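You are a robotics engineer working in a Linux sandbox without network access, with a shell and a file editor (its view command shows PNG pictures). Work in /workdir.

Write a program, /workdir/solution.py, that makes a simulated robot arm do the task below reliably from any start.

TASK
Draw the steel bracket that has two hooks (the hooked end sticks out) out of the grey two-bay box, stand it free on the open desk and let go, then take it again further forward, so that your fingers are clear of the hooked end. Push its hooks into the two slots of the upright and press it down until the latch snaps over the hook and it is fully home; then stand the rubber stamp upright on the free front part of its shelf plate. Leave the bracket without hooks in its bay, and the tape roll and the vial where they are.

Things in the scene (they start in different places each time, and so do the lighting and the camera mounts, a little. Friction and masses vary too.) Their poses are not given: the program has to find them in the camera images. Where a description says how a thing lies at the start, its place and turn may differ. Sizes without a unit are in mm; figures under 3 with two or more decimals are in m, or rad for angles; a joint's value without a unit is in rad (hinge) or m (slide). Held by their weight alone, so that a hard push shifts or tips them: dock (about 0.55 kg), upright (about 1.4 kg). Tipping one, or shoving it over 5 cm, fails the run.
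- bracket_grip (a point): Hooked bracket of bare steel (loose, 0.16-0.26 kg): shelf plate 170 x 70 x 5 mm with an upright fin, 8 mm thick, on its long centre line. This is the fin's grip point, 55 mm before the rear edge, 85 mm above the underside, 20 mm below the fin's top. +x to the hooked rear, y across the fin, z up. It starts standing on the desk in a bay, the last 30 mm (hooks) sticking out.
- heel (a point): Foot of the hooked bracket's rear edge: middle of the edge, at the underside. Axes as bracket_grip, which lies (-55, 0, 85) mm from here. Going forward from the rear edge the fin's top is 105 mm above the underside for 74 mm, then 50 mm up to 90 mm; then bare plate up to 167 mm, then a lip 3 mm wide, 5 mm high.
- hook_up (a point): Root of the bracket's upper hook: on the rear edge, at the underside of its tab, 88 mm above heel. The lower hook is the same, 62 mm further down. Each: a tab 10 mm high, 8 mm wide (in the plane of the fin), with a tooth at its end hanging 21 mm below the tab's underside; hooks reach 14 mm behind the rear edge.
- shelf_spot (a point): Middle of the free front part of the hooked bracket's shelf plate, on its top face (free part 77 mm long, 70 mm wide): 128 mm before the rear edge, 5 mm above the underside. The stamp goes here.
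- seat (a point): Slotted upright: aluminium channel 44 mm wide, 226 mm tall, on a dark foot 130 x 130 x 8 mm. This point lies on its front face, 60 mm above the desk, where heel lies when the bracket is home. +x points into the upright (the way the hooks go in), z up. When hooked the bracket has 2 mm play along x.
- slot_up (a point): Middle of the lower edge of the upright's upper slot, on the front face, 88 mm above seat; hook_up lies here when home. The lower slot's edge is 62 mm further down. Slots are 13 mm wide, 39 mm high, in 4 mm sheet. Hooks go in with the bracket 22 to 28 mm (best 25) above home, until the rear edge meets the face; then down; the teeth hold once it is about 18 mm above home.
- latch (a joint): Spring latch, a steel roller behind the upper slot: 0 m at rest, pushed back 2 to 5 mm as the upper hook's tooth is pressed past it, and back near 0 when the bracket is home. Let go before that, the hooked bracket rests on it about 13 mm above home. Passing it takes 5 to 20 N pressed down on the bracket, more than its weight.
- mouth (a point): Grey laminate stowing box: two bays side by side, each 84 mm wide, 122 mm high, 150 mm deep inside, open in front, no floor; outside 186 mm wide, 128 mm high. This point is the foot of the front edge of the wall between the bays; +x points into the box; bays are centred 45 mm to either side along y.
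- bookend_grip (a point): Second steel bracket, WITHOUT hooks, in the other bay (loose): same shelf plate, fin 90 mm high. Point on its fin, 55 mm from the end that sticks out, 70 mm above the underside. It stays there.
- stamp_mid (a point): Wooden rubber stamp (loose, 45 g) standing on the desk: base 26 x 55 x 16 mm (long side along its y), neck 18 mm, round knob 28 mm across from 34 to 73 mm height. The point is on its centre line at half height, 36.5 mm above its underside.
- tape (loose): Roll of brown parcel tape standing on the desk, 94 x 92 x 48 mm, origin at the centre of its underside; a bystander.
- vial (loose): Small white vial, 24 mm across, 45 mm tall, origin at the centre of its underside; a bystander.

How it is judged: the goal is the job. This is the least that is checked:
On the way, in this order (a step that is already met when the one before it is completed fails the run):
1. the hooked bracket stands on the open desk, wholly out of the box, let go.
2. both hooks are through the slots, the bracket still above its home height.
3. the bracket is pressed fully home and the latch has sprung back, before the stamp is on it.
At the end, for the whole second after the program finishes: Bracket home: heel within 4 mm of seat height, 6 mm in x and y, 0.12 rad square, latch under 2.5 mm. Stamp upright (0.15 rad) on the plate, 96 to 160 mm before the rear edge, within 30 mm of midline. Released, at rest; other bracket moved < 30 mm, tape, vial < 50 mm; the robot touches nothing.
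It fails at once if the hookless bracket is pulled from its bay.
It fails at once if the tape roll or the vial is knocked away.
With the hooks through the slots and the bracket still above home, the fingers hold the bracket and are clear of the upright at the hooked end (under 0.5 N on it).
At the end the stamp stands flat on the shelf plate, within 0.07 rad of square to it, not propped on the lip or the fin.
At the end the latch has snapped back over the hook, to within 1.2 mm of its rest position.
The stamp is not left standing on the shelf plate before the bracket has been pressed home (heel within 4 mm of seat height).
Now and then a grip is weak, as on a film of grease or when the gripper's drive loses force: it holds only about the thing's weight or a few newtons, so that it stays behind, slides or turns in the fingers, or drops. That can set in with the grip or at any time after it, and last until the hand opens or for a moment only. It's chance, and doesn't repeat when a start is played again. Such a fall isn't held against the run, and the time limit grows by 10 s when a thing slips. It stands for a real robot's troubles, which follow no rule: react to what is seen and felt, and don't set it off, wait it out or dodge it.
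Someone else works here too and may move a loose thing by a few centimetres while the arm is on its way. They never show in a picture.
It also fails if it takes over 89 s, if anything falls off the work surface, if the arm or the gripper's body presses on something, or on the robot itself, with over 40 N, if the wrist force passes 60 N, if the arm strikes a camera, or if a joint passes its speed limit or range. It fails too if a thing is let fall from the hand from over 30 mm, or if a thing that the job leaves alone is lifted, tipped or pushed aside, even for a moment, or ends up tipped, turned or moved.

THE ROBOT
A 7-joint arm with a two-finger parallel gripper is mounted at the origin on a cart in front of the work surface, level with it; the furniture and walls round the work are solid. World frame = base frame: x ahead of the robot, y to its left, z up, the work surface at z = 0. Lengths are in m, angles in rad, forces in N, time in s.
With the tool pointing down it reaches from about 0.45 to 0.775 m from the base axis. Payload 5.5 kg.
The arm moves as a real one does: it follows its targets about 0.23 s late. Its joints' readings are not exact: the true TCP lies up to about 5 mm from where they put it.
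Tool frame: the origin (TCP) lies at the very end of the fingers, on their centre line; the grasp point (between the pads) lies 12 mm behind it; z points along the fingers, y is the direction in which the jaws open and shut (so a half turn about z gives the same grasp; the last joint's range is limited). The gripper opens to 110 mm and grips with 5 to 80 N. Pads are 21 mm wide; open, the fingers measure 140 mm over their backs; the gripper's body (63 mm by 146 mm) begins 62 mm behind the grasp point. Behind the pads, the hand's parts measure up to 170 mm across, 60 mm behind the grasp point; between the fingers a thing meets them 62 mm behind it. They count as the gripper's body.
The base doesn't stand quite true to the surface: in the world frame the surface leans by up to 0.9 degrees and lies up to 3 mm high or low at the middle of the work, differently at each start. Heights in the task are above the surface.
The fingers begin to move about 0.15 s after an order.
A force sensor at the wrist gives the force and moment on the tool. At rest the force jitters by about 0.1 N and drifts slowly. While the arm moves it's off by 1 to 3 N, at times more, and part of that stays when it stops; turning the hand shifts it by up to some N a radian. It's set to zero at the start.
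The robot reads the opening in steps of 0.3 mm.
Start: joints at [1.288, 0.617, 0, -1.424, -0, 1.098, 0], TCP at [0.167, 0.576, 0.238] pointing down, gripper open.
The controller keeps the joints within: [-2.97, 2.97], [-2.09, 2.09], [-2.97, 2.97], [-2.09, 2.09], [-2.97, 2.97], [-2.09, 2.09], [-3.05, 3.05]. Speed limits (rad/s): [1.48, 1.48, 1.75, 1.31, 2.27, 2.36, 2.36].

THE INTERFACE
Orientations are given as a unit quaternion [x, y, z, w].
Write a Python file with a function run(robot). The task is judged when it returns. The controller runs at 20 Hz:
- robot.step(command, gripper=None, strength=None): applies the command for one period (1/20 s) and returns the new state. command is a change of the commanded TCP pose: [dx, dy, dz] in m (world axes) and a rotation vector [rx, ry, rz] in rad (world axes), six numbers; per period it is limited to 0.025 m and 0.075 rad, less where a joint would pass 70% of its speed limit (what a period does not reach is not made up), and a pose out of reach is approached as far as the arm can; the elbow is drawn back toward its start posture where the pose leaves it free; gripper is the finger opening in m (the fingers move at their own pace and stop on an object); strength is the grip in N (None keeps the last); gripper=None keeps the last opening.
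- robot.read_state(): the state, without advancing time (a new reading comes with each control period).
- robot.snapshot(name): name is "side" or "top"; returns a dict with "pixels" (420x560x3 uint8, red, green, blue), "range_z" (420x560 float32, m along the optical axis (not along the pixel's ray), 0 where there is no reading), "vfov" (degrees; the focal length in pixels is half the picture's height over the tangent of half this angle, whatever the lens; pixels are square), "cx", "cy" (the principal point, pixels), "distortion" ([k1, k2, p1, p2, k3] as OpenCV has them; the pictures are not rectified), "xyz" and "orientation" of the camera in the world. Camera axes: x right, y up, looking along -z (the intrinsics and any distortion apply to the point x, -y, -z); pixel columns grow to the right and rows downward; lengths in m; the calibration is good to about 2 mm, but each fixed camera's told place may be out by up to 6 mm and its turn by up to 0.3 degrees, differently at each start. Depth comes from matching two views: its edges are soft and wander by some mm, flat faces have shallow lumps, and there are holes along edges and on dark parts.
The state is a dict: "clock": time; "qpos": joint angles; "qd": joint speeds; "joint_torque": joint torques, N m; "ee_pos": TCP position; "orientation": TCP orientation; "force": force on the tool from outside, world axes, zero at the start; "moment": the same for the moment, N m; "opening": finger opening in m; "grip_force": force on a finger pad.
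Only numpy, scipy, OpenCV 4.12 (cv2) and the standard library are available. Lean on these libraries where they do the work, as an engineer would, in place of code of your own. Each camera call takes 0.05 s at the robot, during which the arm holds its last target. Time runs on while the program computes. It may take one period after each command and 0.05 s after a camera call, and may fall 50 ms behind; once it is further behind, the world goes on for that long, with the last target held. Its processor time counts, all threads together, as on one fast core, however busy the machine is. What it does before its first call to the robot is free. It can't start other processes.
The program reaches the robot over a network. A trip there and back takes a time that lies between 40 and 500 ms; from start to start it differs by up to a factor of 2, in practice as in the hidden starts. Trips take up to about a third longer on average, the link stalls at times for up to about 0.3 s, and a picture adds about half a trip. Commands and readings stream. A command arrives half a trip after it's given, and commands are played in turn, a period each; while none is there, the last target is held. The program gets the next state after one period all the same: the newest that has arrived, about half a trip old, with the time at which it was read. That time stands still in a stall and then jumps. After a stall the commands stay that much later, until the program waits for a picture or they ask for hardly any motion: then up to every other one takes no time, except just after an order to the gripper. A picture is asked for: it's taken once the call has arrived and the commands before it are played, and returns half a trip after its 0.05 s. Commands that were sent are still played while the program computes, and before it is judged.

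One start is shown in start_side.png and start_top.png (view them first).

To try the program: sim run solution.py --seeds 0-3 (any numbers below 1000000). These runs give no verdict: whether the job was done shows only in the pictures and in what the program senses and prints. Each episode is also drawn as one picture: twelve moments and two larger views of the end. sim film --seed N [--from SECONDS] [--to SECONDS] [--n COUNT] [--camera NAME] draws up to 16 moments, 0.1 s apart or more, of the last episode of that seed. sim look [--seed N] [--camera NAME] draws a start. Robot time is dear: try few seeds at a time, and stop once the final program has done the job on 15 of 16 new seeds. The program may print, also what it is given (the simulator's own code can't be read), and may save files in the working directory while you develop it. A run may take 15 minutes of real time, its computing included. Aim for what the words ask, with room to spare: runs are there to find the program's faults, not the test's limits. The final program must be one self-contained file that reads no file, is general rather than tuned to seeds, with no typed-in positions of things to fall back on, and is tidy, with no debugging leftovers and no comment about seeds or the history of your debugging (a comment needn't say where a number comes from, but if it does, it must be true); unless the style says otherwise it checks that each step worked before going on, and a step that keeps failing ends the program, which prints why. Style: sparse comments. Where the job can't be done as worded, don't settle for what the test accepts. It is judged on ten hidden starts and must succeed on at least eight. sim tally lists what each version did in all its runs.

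```bash
cd /workdir; ls -la; sim --help; nproc; python3 -V
```

View /workdir/start_side.png

View /workdir/start_top.png

```text
total 784
drwxr-xr-x  3 agent agent   4096 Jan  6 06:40 .
drwxr-xr-x 23 root  root    4096 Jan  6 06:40 ..
drwxr-xr-x  2 agent agent   4096 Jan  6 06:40 pics
-rw-r--r--  1 agent agent 416870 Jan  1  1970 start_side.png
-rw-r--r--  1 agent agent 370309 Jan  1  1970 start_top.png
usage: sim [-h] {run,look,film,tally} ...

positional arguments:
  {run,look,film,tally}

options:
  -h, --help            show this help message and exit
4
Python 3.13.15
```

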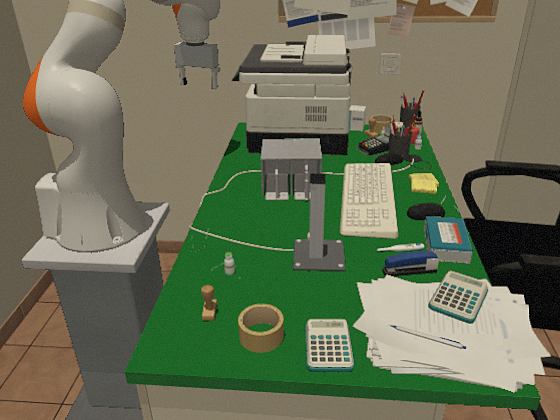

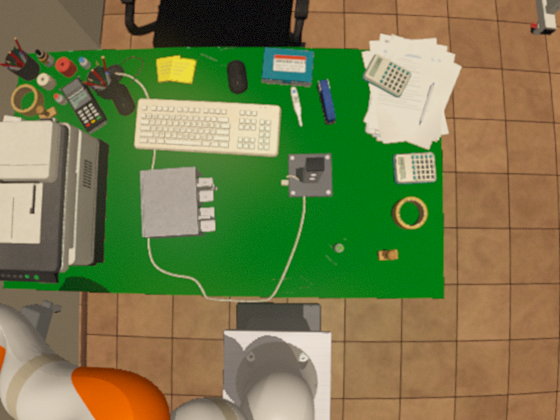

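```bash
cd /workdir; sim run --help; sim look --help; sim film --help; sim tally --help; ls pics; python3 -c "import matplotlib; print(1)"; python3 -c "import scipy,numpy,cv2;print(scipy.__version__,numpy.__version__,cv2.__version__)"; pip list 2>/dev/null
```

```bash
cd /workdir; for s in 1 2 3; do sim look --seed $s; done; ls pics
```

```text
usage: sim run [-h] [--seeds SEEDS] [--film] program

positional arguments:
  program

options:
  -h, --help     show this help message and exit
  --seeds SEEDS
  --film
usage: sim look [-h] [--seed SEED] [--camera CAMERA]

options:
  -h, --help       show this help message and exit
  --seed SEED
  --camera CAMERA
usage: sim film [-h] [--seed SEED] [--from START] [--to STOP] [--n N]
                [--camera CAMERA]

options:
  -h, --help       show this help message and exit
  --seed SEED
  --from START
  --to STOP
  --n N
  --camera CAMERA
usage: sim tally [-h] [program]

positional arguments:
  program

options:
  -h, --help  show this help message and exit
1.16.1 2.3.5 4.12.0
Traceback (most recent call last):
  File "<string>", line 1, in <module>
    import matplotlib; print(1)
    ^^^^^^^^^^^^^^^^^
ModuleNotFoundError: No module named 'matplotlib'
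```

```text
picture: /workdir/pics/look_1.png
picture: /workdir/pics/look_2.png
picture: /workdir/pics/look_3.png
look_1.png
look_2.png
look_3.png
```

View /workdir/pics/look_1.png

View /workdir/pics/look_2.png

View /workdir/pics/look_3.png

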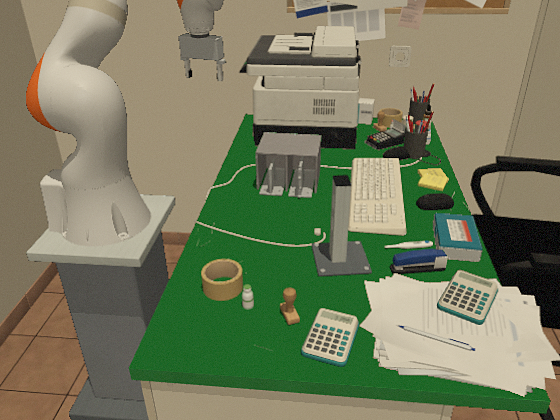

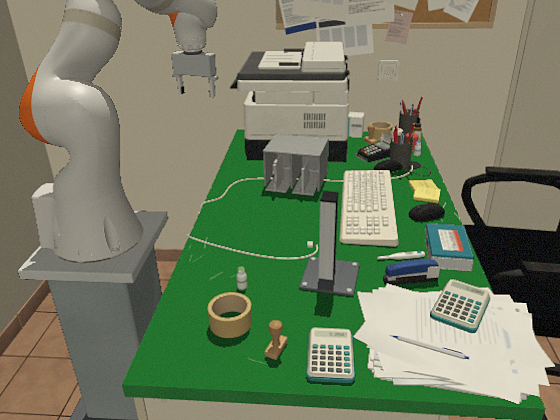

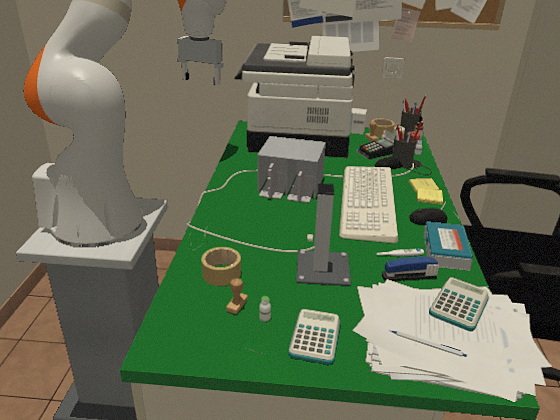

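```bash
cd /workdir; mkdir -p data; cat > grab.py <<'E'
import pickle, os, time, numpy as np
def run(robot):
    out={'state':robot.read_state()}
    for n in ('top','side'):
        out[n]=[]
        for i in range(3):
            out[n].append(robot.snapshot(n)); print(n, robot.read_state()['clock'])
    k=len([f for f in os.listdir('/workdir/data') if f.startswith('g')])
    pickle.dump(out,open('/workdir/data/g%d_%d.pkl'%(k,os.getpid()),'wb'))
    for n in ('top','side'):
        print({a:b for a,b in out[n][0].items() if a not in('pixels','range_z')})
    print(out['state'])
E
time sim run grab.py --seeds 0-7; ls data pics
```

```text
seed 0: ran (2.13 s)
  peaks (forces smoothed over 0.04 s; joint_speed as a share of its limit): {'wrist_N': 0.05, 'joint_speed': 0.0}
  printed:
    top 0.1083
    top 0.2417
    top 0.3917
    side 0.525
    side 0.6583
    side 0.8
    {'vfov': 47.30127426969445, 'cx': 273.25201291736295, 'cy': 212.76859300002369, 'distortion': array([-0.15115659,  0.        ,  0.        ,  0.        ,  0.        ]), 'xyz': array([0.38813237, 0.01047312, 1.42165646]), 'orientation': array([ 0.03724301, -0.03253135, -0.70541398,  0.70706845])}
    {'vfov': 45.25742890951026, 'cx': 281.08266011347547, 'cy': 200.95978008205748, 'distortion': array([0.0200097, 0.       , 0.       , 0.       , 0.       ]), 'xyz': array([ 0.60262413, -1.15155344,  0.73402944]), 'orientation': array([0.51236341, 0.02914903, 0.02940497, 0.85777002])}
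    {'clock': 0.0, 'qpos': array([ 1.28799690e+00,  6.17298357e-01,  6.03529061e-06, -1.42439838e+00,
           -5.31374766e-08,  1.09829166e+00,  5.90426453e-06]), 'qd': array([-8.30565362e-04, -8.69529499e-05, -7.40026968e-04, -8.09986382e-05,
            4.75996613e-04, -3.60824446e-05,  6.35533509e-05]), 'joint_torque': array([-1.77618298e-01, -6.05798978e+01, -5.10157242e-01,  2.46884738e+01,
           -6.31857770e-01, -8.94217329e-03,  5.65033105e-03]), 'ee_pos': array([0.1674319 , 0.57619584, 0.23751181]), 'orientation': array([-6.00397222e-01,  7.99701527e-01,  4.82979297e-04,  6.40428523e-04]), 'force': array([0., 0., 0.]), 'moment': array([-0.00163569, -0.00105802, -0.00246033]), 'grip_force': 0.0, 'opening': 0.110461}
seed 1: ran (2.12 s)
  peaks (forces smoothed over 0.04 s; joint_speed as a share of its limit): {'wrist_N': 0.03, 'joint_speed': 0.0}
  printed:
    top 0.1083
    top 0.25
    top 0.3833
    side 0.5167
    side 0.65
    side 0.7917
    {'vfov': 47.30127426969445, 'cx': 273.25201291736295, 'cy': 212.76859300002369, 'distortion': array([-0.15115659,  0.        ,  0.        ,  0.        ,  0.        ]), 'xyz': array([0.40511385, 0.01281375, 1.41560621]), 'orientation': array([-0.01949573,  0.02433104,  0.71344665, -0.70001557])}
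    {'vfov': 45.25742890951026, 'cx': 281.08266011347547, 'cy': 200.95978008205748, 'distortion': array([0.0200097, 0.       , 0.       , 0.       , 0.       ]), 'xyz': array([ 0.62951053, -1.13976439,  0.76354979]), 'orientation': array([0.49470676, 0.03468833, 0.03780005, 0.86754429])}
    {'clock': 0.0, 'qpos': array([ 1.28800074e+00,  6.17301954e-01,  7.70163026e-07, -1.42440214e+00,
            9.62862010e-07,  1.09830128e+00, -1.53983504e-06]), 'qd': array([-0.00073161, -0.00015531,  0.0007762 ,  0.00066011,  0.00059242,
            0.00120153,  0.00016018]), 'joint_torque': array([-7.28508839e-01, -6.01540147e+01, -7.67816175e-01,  2.48888626e+01,
           -6.57983720e-01, -4.81742032e-02,  5.52001523e-03]), 'ee_pos': array([0.16743091, 0.57619101, 0.23750831]), 'orientation': array([-6.00399837e-01,  7.99699572e-01,  4.77022772e-04,  6.34284314e-04]), 'force': array([0., 0., 0.]), 'moment': array([ 0.00242788, -0.00555488,  0.00164347]), 'grip_force': 0.0, 'opening': 0.110461}
seed 2: ran (2.16 s)
  peaks (forces smoothed over 0.04 s; joint_speed as a share of its limit): {'wrist_N': 0.03, 'joint_speed': 0.0}
  printed:
    top 0.1083
    top 0.2583
    top 0.3917
    side 0.5417
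    side 0.6833
    side 0.8333
    {'vfov': 47.30127426969445, 'cx': 273.25201291736295, 'cy': 212.76859300002369, 'distortion': array([-0.15115659,  0.        ,  0.        ,  0.        ,  0.        ]), 'xyz': array([ 0.37000335, -0.01088825,  1.44220377]), 'orientation': array([-0.0399113 ,  0.0295462 ,  0.71678699, -0.69552176])}
    {'vfov': 45.25742890951026, 'cx': 281.08266011347547, 'cy': 200.95978008205748, 'distortion': array([0.0200097, 0.       , 0.       , 0.       , 0.       ]), 'xyz': array([ 0.62310711, -1.15328245,  0.74698712]), 'orientation': array([0.51493799, 0.02648881, 0.03383564, 0.85614973])}
    {'clock': 0.0, 'qpos': array([ 1.28800584e+00,  6.17302043e-01,  3.21066924e-06, -1.42439874e+00,
           -3.01243333e-06,  1.09830464e+00,  9.22111214e-07]), 'qd': array([ 0.00063888,  0.0006382 ,  0.00050201, -0.00051908,  0.0002582 ,
           -0.00013312,  0.00030144]), 'joint_torque': array([-4.41733356e-02, -6.06728451e+01, -4.52991295e-01,  2.46438558e+01,
           -6.22575473e-01,  8.19205584e-04, -9.50295482e-04]), 'ee_pos': array([0.16742779, 0.57619256, 0.23750946]), 'orientation': array([-6.00402410e-01,  7.99697641e-01,  4.76156927e-04,  6.34897335e-04]), 'force': array([0., 0., 0.]), 'moment': array([ 0.00061145,  0.00319   , -0.00173739]), 'grip_force': 0.0, 'opening': 0.110461}
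seed 3: ran (2.18 s)
  peaks (forces smoothed over 0.04 s; joint_speed as a share of its limit): {'wrist_N': 0.02, 'joint_speed': 0.0}
  printed:
    top 0.1083
    top 0.2583
    top 0.4
    side 0.55
    side 0.7
    side 0.8417
    {'vfov': 47.30127426969445, 'cx': 273.25201291736295, 'cy': 212.76859300002369, 'distortion': array([-0.15115659,  0.        ,  0.        ,  0.        ,  0.        ]), 'xyz': array([ 0.3676777 , -0.00250099,  1.43385199]), 'orientation': array([-0.03687019,  0.03159314,  0.71077531, -0.70174135])}
    {'vfov': 45.25742890951026, 'cx': 281.08266011347547, 'cy': 200.95978008205748, 'distortion': array([0.0200097, 0.       , 0.       , 0.       , 0.       ]), 'xyz': array([ 0.59084365, -1.15115175,  0.74996925]), 'orientation': array([0.50452834, 0.00540064, 0.04825766, 0.86202853])}
    {'clock': 0.0, 'qpos': array([ 1.28800207e+00,  6.17301358e-01, -5.84957187e-07, -1.42439915e+00,
            6.15274931e-06,  1.09829956e+00,  2.15154141e-06]), 'qd': array([-2.95196634e-05,  4.65431702e-04, -3.89102904e-04, -1.19485564e-03,
            1.12102005e-04, -1.40675987e-03, -2.50101714e-04]), 'joint_torque': array([ 7.74830037e-01, -6.05849676e+01, -5.21227518e-02,  2.46747080e+01,
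           -5.82981588e-01, -3.89226250e-03,  6.83444607e-03]), 'ee_pos': array([0.16743015, 0.57619326, 0.23750973]), 'orientation': array([-6.00397509e-01,  7.99701318e-01,  4.80149664e-04,  6.35249747e-04]), 'force': array([0., 0., 0.]), 'moment': array([-0.00161586, -0.00224634, -0.00343504]), 'grip_force': 0.0, 'opening': 0.110461}
seed 4: ran (2.27 s)
  peaks (forces smoothed over 0.04 s; joint_speed as a share of its limit): {'wrist_N': 0.03, 'joint_speed': 0.0}
  printed:
    top 0.125
    top 0.2917
    top 0.4583
    side 0.6167
    side 0.775
    side 0.925
    {'vfov': 47.30127426969445, 'cx': 273.25201291736295, 'cy': 212.76859300002369, 'distortion': array([-0.15115659,  0.        ,  0.        ,  0.        ,  0.        ]), 'xyz': array([0.40217568, 0.01359619, 1.41490803]), 'orientation': array([-0.02913554,  0.03613785,  0.71769396, -0.69480972])}
    {'vfov': 45.25742890951026, 'cx': 281.08266011347547, 'cy': 200.95978008205748, 'distortion': array([0.0200097, 0.       , 0.       , 0.       , 0.       ]), 'xyz': array([ 0.61580716, -1.13708942,  0.76984471]), 'orientation': array([0.50240899, 0.01955786, 0.04397666, 0.86328949])}
    {'clock': 0.0, 'qpos': array([ 1.28800155e+00,  6.17302029e-01,  2.11664457e-06, -1.42439618e+00,
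            1.89434645e-06,  1.09829928e+00, -6.19200709e-06]), 'qd': array([-2.35480680e-04, -1.27786461e-04, -4.14744903e-04,  4.58869561e-04,
            5.27353333e-04, -8.95534579e-05, -5.75941804e-05]), 'joint_torque': array([-4.86838986e-01, -6.01418332e+01, -6.58420547e-01,  2.48948489e+01,
           -6.52894762e-01, -4.45877603e-02, -2.44300654e-03]), 'ee_pos': array([0.16743042, 0.57619462, 0.23751039]), 'orientation': array([-6.00402287e-01,  7.99697729e-01,  4.80031707e-04,  6.36953813e-04]), 'force': array([0., 0., 0.]), 'moment': array([ 0.00638031, -0.0045826 ,  0.00685172]), 'grip_force': 0.0, 'opening': 0.110461}
seed 5: ran (2.07 s)
  peaks (forces smoothed over 0.04 s; joint_speed as a share of its limit): {'wrist_N': 0.03, 'joint_speed': 0.0}
  printed:
    top 0.1
    top 0.225
    top 0.3583
    side 0.4833
    side 0.6167
    side 0.7417
    {'vfov': 47.30127426969445, 'cx': 273.25201291736295, 'cy': 212.76859300002369, 'distortion': array([-0.15115659,  0.        ,  0.        ,  0.        ,  0.        ]), 'xyz': array([ 0.36455169, -0.00852514,  1.44010331]), 'orientation': array([-0.04114235,  0.03414835,  0.71326309, -0.69885403])}
    {'vfov': 45.25742890951026, 'cx': 281.08266011347547, 'cy': 200.95978008205748, 'distortion': array([0.0200097, 0.       , 0.       , 0.       , 0.       ]), 'xyz': array([ 0.63117592, -1.16015067,  0.73422092]), 'orientation': array([0.51550665, 0.03404754, 0.04053052, 0.85524905])}
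    {'clock': 0.0, 'qpos': array([ 1.28800241e+00,  6.17298048e-01,  1.10124112e-06, -1.42440503e+00,
            2.57982794e-06,  1.09829421e+00, -7.28556906e-06]), 'qd': array([-0.00028955, -0.00074404,  0.00013926,  0.00016157,  0.00063443,
           -0.00040991, -0.00061993]), 'joint_torque': array([-2.50972801e-01, -6.07311118e+01, -5.49999773e-01,  2.46102972e+01,
           -6.36430764e-01,  4.79074050e-03,  8.07876703e-03]), 'ee_pos': array([0.16742969, 0.57619255, 0.23750962]), 'orientation': array([-6.00402613e-01,  7.99697484e-01,  4.80099849e-04,  6.37026239e-04]), 'force': array([0., 0., 0.]), 'moment': array([-0.00053921,  0.00144329,  0.00231361]), 'grip_force': 0.0, 'opening': 0.110461}
seed 6: ran (2.23 s)
  peaks (forces smoothed over 0.04 s; joint_speed as a share of its limit): {'wrist_N': 0.02, 'joint_speed': 0.0}
  printed:
    top 0.1167
    top 0.275
    top 0.425
    side 0.5833
    side 0.7417
    side 0.8917
    {'vfov': 47.30127426969445, 'cx': 273.25201291736295, 'cy': 212.76859300002369, 'distortion': array([-0.15115659,  0.        ,  0.        ,  0.        ,  0.        ]), 'xyz': array([ 0.3873659 , -0.01244766,  1.44560854]), 'orientation': array([ 0.03130248, -0.02688158, -0.69812828,  0.71478279])}
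    {'vfov': 45.25742890951026, 'cx': 281.08266011347547, 'cy': 200.95978008205748, 'distortion': array([0.0200097, 0.       , 0.       , 0.       , 0.       ]), 'xyz': array([ 0.61346369, -1.15244032,  0.76352707]), 'orientation': array([0.50593074, 0.02387095, 0.03602512, 0.86149083])}
    {'clock': 0.0, 'qpos': array([ 1.28799655e+00,  6.17297392e-01,  9.10675580e-07, -1.42440087e+00,
           -4.38440633e-06,  1.09830362e+00, -6.58330996e-07]), 'qd': array([ 1.62022564e-04, -4.48555324e-04, -4.48222903e-04,  6.70266199e-04,
            2.92297267e-04,  3.99012007e-04, -5.86072034e-05]), 'joint_torque': array([-6.77991877e-01, -6.02858663e+01, -7.51930704e-01,  2.48226824e+01,
           -6.65222647e-01, -3.40232739e-02,  1.27287958e-03]), 'ee_pos': array([0.16743468, 0.57619042, 0.2375115 ]), 'orientation': array([-6.00398827e-01,  7.99700329e-01,  4.76197075e-04,  6.37085720e-04]), 'force': array([0., 0., 0.]), 'moment': array([0.00280698, 0.00102149, 0.00130189]), 'grip_force': 0.0, 'opening': 0.110461}
seed 7: ran (2.38 s)
  peaks (forces smoothed over 0.04 s; joint_speed as a share of its limit): {'wrist_N': 0.05, 'joint_speed': 0.0}
  printed:
    top 0.1333
    top 0.3167
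    top 0.5
    side 0.675
    side 0.8667
    side 1.0417
    {'vfov': 47.30127426969445, 'cx': 273.25201291736295, 'cy': 212.76859300002369, 'distortion': array([-0.15115659,  0.        ,  0.        ,  0.        ,  0.        ]), 'xyz': array([0.37893831, 0.00338468, 1.411716  ]), 'orientation': array([-0.02604213,  0.03630393,  0.71178005, -0.70098003])}
    {'vfov': 45.25742890951026, 'cx': 281.08266011347547, 'cy': 200.95978008205748, 'distortion': array([0.0200097, 0.       , 0.       , 0.       , 0.       ]), 'xyz': array([ 0.59910295, -1.17328667,  0.72304409]), 'orientation': array([0.5200828 , 0.01462021, 0.04984859, 0.8525346 ])}
    {'clock': 0.0, 'qpos': array([ 1.28799802e+00,  6.17302165e-01,  6.42224371e-08, -1.42440637e+00,
            1.89688125e-06,  1.09829560e+00, -8.31815884e-07]), 'qd': array([-9.59865042e-05,  3.46630527e-05,  7.19872214e-04, -7.78212529e-04,
            3.38567956e-04,  3.68336089e-04, -5.07975070e-04]), 'joint_torque': array([ 1.92832112e-01, -6.07755795e+01, -3.49346619e-01,  2.46025654e+01,
           -6.13794228e-01,  3.98500260e-03,  6.02528877e-03]), 'ee_pos': array([0.16743252, 0.57619015, 0.23750667]), 'orientation': array([-6.00398064e-01,  7.99700903e-01,  4.77562375e-04,  6.34652160e-04]), 'force': array([0., 0., 0.]), 'moment': array([-0.0034264 ,  0.00229461,  0.00621625]), 'grip_force': 0.0, 'opening': 0.110461}
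8 run
data:
g0_948.pkl
g1_946.pkl
g2_945.pkl
g3_943.pkl
g4_979.pkl
g5_976.pkl
g6_982.pkl
g7_985.pkl

pics:
look_1.png
look_2.png
look_3.png

real	0m21.011s
user	0m0.038s
sys	0m0.008s
```

```bash
cd /workdir; cat > dv.py <<'E'
import pickle,glob,numpy as np,cv2
from scipy.spatial.transform import Rotation as Rot
def load(k): return pickle.load(open(glob.glob('data/g%d_*'%k)[0],'rb'))
def K(s):
    f=210/np.tan(np.radians(s['vfov'])/2); return np.array([[f,0,s['cx']],[0,f,s['cy']],[0,0,1]])
def cloud(s,z=None):
    v,u=np.mgrid[:420,:560]
    n=cv2.undistortPoints(np.stack([u,v],-1).reshape(-1,1,2).astype(np.float64),K(s),s['distortion']).reshape(420,560,2)
    z=s['range_z'] if z is None else z
    p=np.stack([n[...,0]*z,-n[...,1]*z,-z],-1)
    P=p@Rot.from_quat(s['orientation']).as_matrix().T+s['xyz']
    P[z==0]=np.nan
    return P
def cm(z,lo,hi):
    im=cv2.applyColorMap(np.clip(np.nan_to_num((z-lo)/(hi-lo))*255,0,255).astype(np.uint8),cv2.COLORMAP_TURBO); im[np.isnan(z)]=0; return im
def up(im,k,i=cv2.INTER_NEAREST): return cv2.resize(im,None,fx=k,fy=k,interpolation=i)
E
python3 -c "
from dv import *
d=load(0)
t=d['top'][0];s=d['side'][0]
a=up(t['pixels'][130:280,130:440,::-1],5,cv2.INTER_CUBIC);b=up(cm(cloud(t)[130:280,130:440,2],-.01,.24),5)
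cv2.imwrite('pics/a.png',np.vstack([a,b]))
a=up(s['pixels'][125:345,185:355,::-1],5,cv2.INTER_CUBIC);b=up(cm(cloud(s)[125:345,185:355,1],-.45,.4),5)
cv2.imwrite('pics/b.png',np.hstack([a,b]))
for c in ('top','side'):
  z=np.array([x['range_z'] for x in d[c]]);m=(z>0).all(0);print(np.median(z.std(0)[m]), np.mean(np.std([x['pixels'] for x in d[c]],axis=0)))
"
```

View /workdir/pics/a.png

View /workdir/pics/b.png

```text
0.002768191 1.2734153777161457
0.0025316156 2.0780299438060434
```

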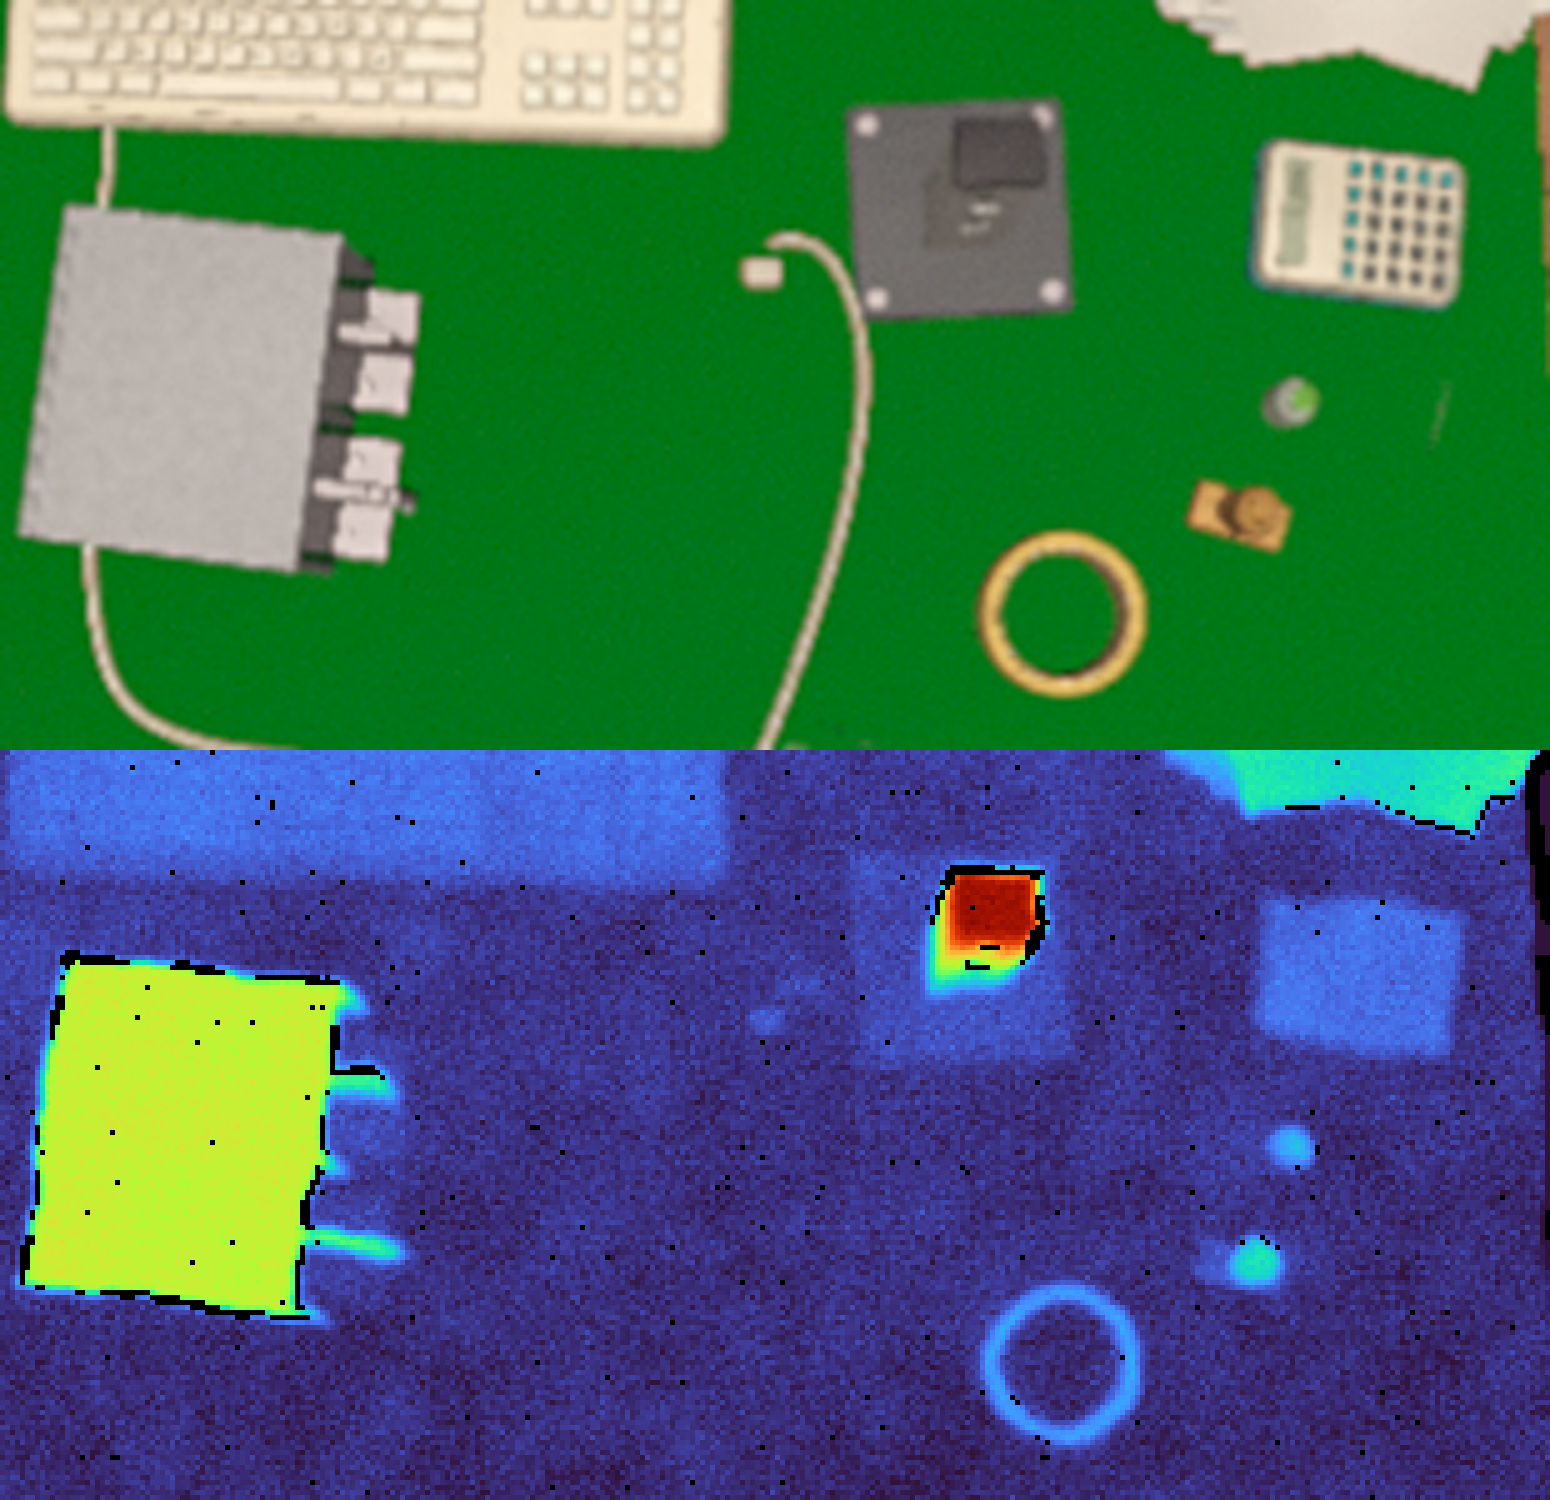

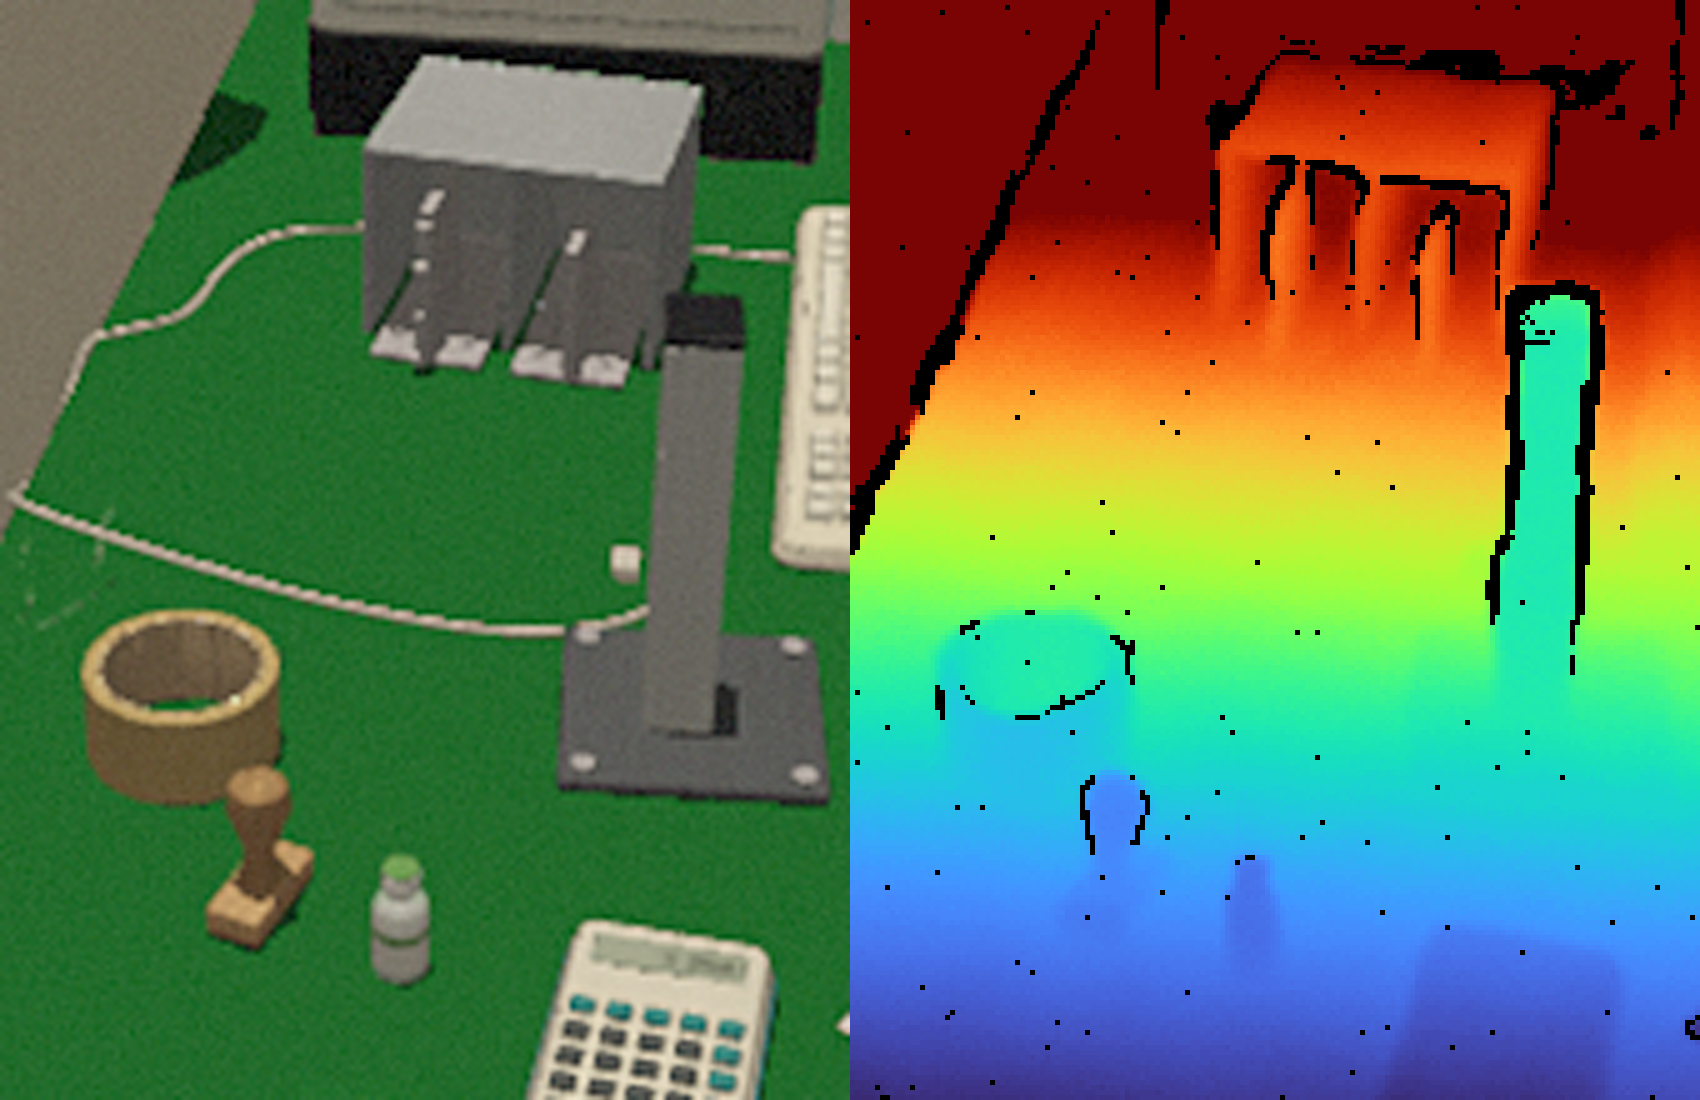

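```bash
cd /workdir; python3 -c "
from dv import *
T=[];S=[]
for k in range(8):
  d=load(k)
  T.append(up(np.mean([x['pixels'] for x in d['top']],0).astype(np.uint8)[125:305,120:450,::-1],2.7,cv2.INTER_CUBIC))
cv2.imwrite('pics/a.png',np.vstack([np.hstack(T[i:i+2]) for i in range(0,8,2)]))
"
```

View /workdir/pics/a.png

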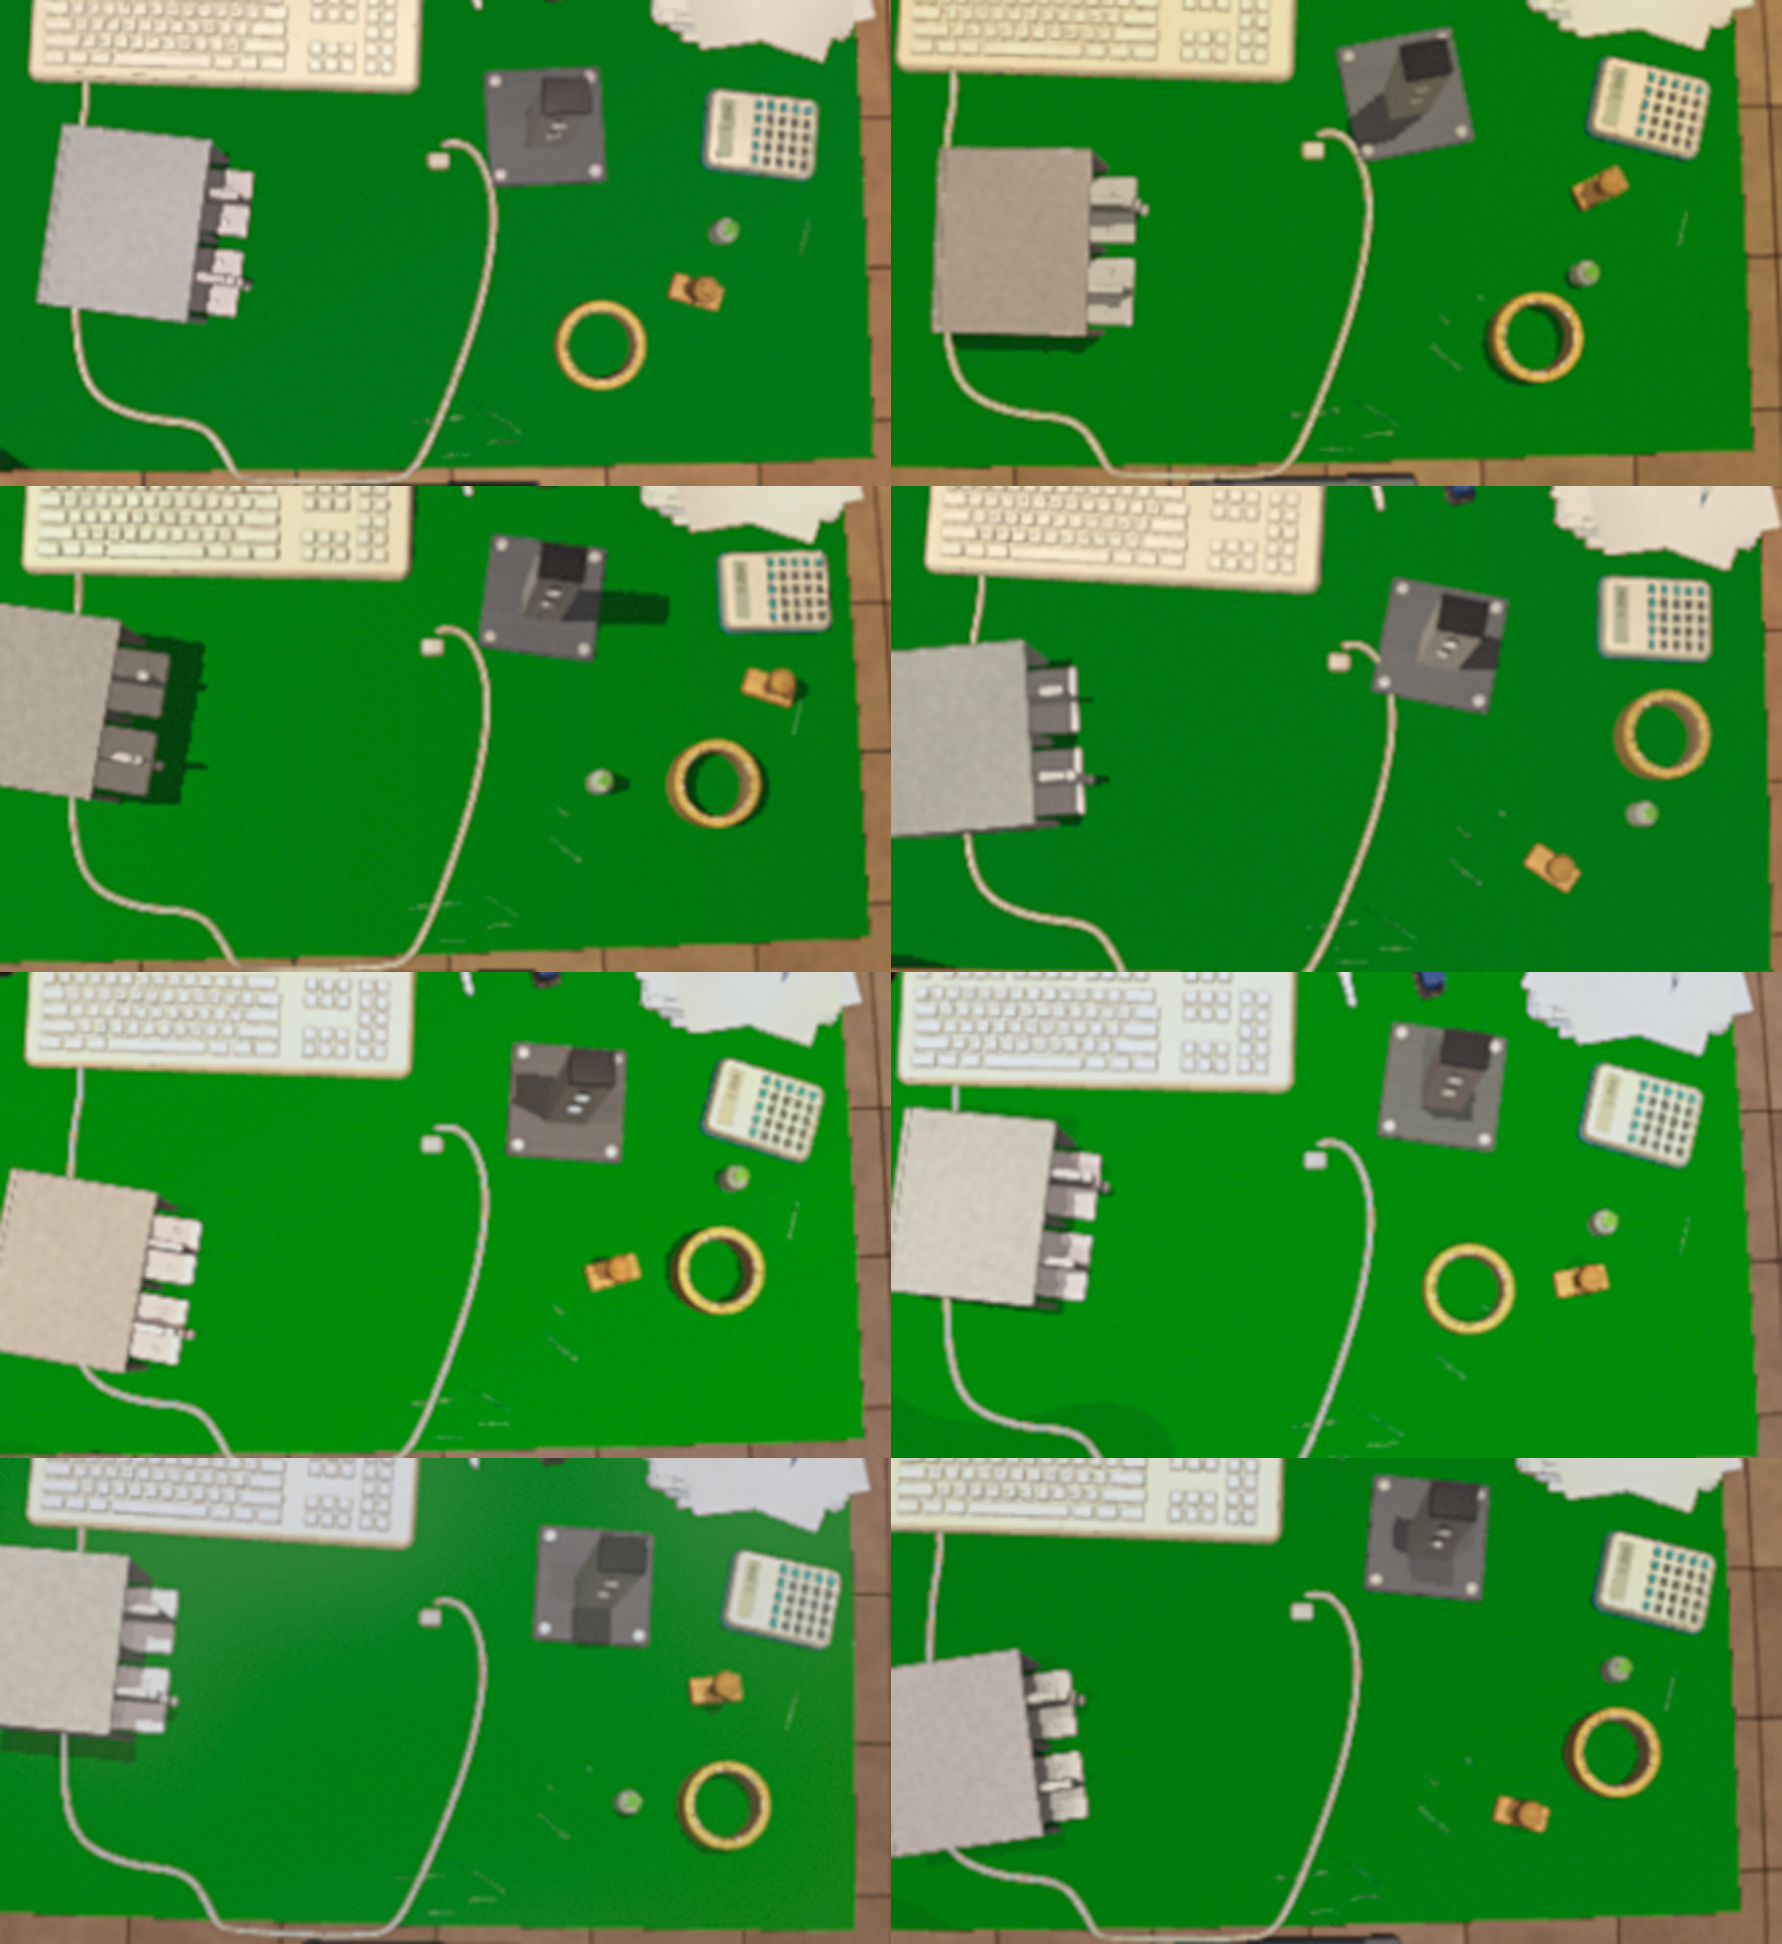

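```bash
cd /workdir; cat > t1.py <<'E'
from dv import *
ims=[]
for k in range(8):
  d=load(k); row=[]
  for c in ('top','side'):
    z=np.array([x['range_z'] for x in d[c]]);n=(z>0).sum(0); z=z.sum(0)/np.maximum(n,1)
    s=d[c][0];P=cloud(s,z);px=s['pixels'].astype(float)
    g=(px[...,1]>1.6*px[...,0]+10)&(px[...,1]>1.6*px[...,2]); g=cv2.erode(g.astype(np.uint8),np.ones((7,7)))>0
    m=g&(abs(P[...,2])<.03)&(P[...,0]>.3)&(P[...,0]<.85)&(abs(P[...,1])<.45)
    Q=P[m];A=np.c_[Q[:,0]-.55,Q[:,1],np.ones(len(Q))];co=np.linalg.lstsq(A,Q[:,2],rcond=None)[0]
    print(k,c,np.round(co*1000,1),np.std(Q[:,2]-A@co).round(4),len(Q),np.median(px[m],0))
    h=P[...,2]-(co[0]*(P[...,0]-.55)+co[1]*P[...,1]+co[2]); h[~g]=np.nan
    row.append(cm(h,-.006,.006))
  ims.append(np.hstack(row))
cv2.imwrite('pics/a.png',np.vstack(ims[:3]))
d=load(4);print(d['top'][0]['pixels'][160,305:320]);print(d['side'][0]['pixels'][255,290:305])
E
python3 t1.py
```

View /workdir/pics/a.png

```text
0 top [13.9  0.8  1.1] 0.0022 26326 [  0. 118.  23.]
0 side [15.2  1.8 -8.2] 0.0016 18163 [ 33. 108.  43.]
1 top [-14.1   3.4  -5.2] 0.0021 26746 [  0. 119.  13.]
1 side [-18.6   1.6  -3.2] 0.0015 17870 [ 31. 103.  39.]
2 top [ 4.2 12.   3.6] 0.0022 28703 [  0. 124.  15.]
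2 side [ 4.1 17.9  2.3] 0.0016 18706 [ 35. 115.  46.]
3 top [-2.   8.9  6.8] 0.0021 28667 [  0. 119.  19.]
3 side [-6.1 14.9  1.5] 0.0018 18151 [ 33. 108.  42.]
4 top [-1.8 12.9 -8.2] 0.0022 26870 [  0. 140.  10.]
4 side [-1.3 19.3  2.2] 0.0017 17396 [ 37. 123.  46.]
5 top [-12.2  -2.1   2. ] 0.0021 27547 [  0. 139.  10.]
5 side [-9.3  2.5  5.8] 0.0017 19145 [ 35. 106.  41.]
6 top [-9.8 -0.4  2.1] 0.0022 27947 [  0. 128.  27.]
6 side [-9.   5.9  1.9] 0.0017 18422 [ 29. 102.  38.]
7 top [12.3 13.3  2.5] 0.0021 28201 [  0. 123.  14.]
7 side [ 5.9 15.9  1.4] 0.0016 17783 [ 38. 122.  48.]
[[  0 140  14]
 [  0 140   8]
 [  0 139  14]
 [ 19 122  30]
 [ 88  98  73]
 [120 107 101]
 [126 115 106]
 [128 118 108]
 [130 120 109]
 [129 119 108]
 [128 117 108]
 [128 118 108]
 [129 118 108]
 [126 118 108]
 [127 118 106]]
[[ 98 115  74]
 [104 119  76]
 [107 124  83]
 [107 122  82]
 [100 118  76]
 [101 120  76]
 [104 120  77]
 [ 97 117  77]
 [ 84 104  60]
 [ 78 102  52]
 [ 69  94  43]
 [ 61  90  35]
 [ 47 100  35]
 [ 15 117  32]
 [ 13 116  31]]
```

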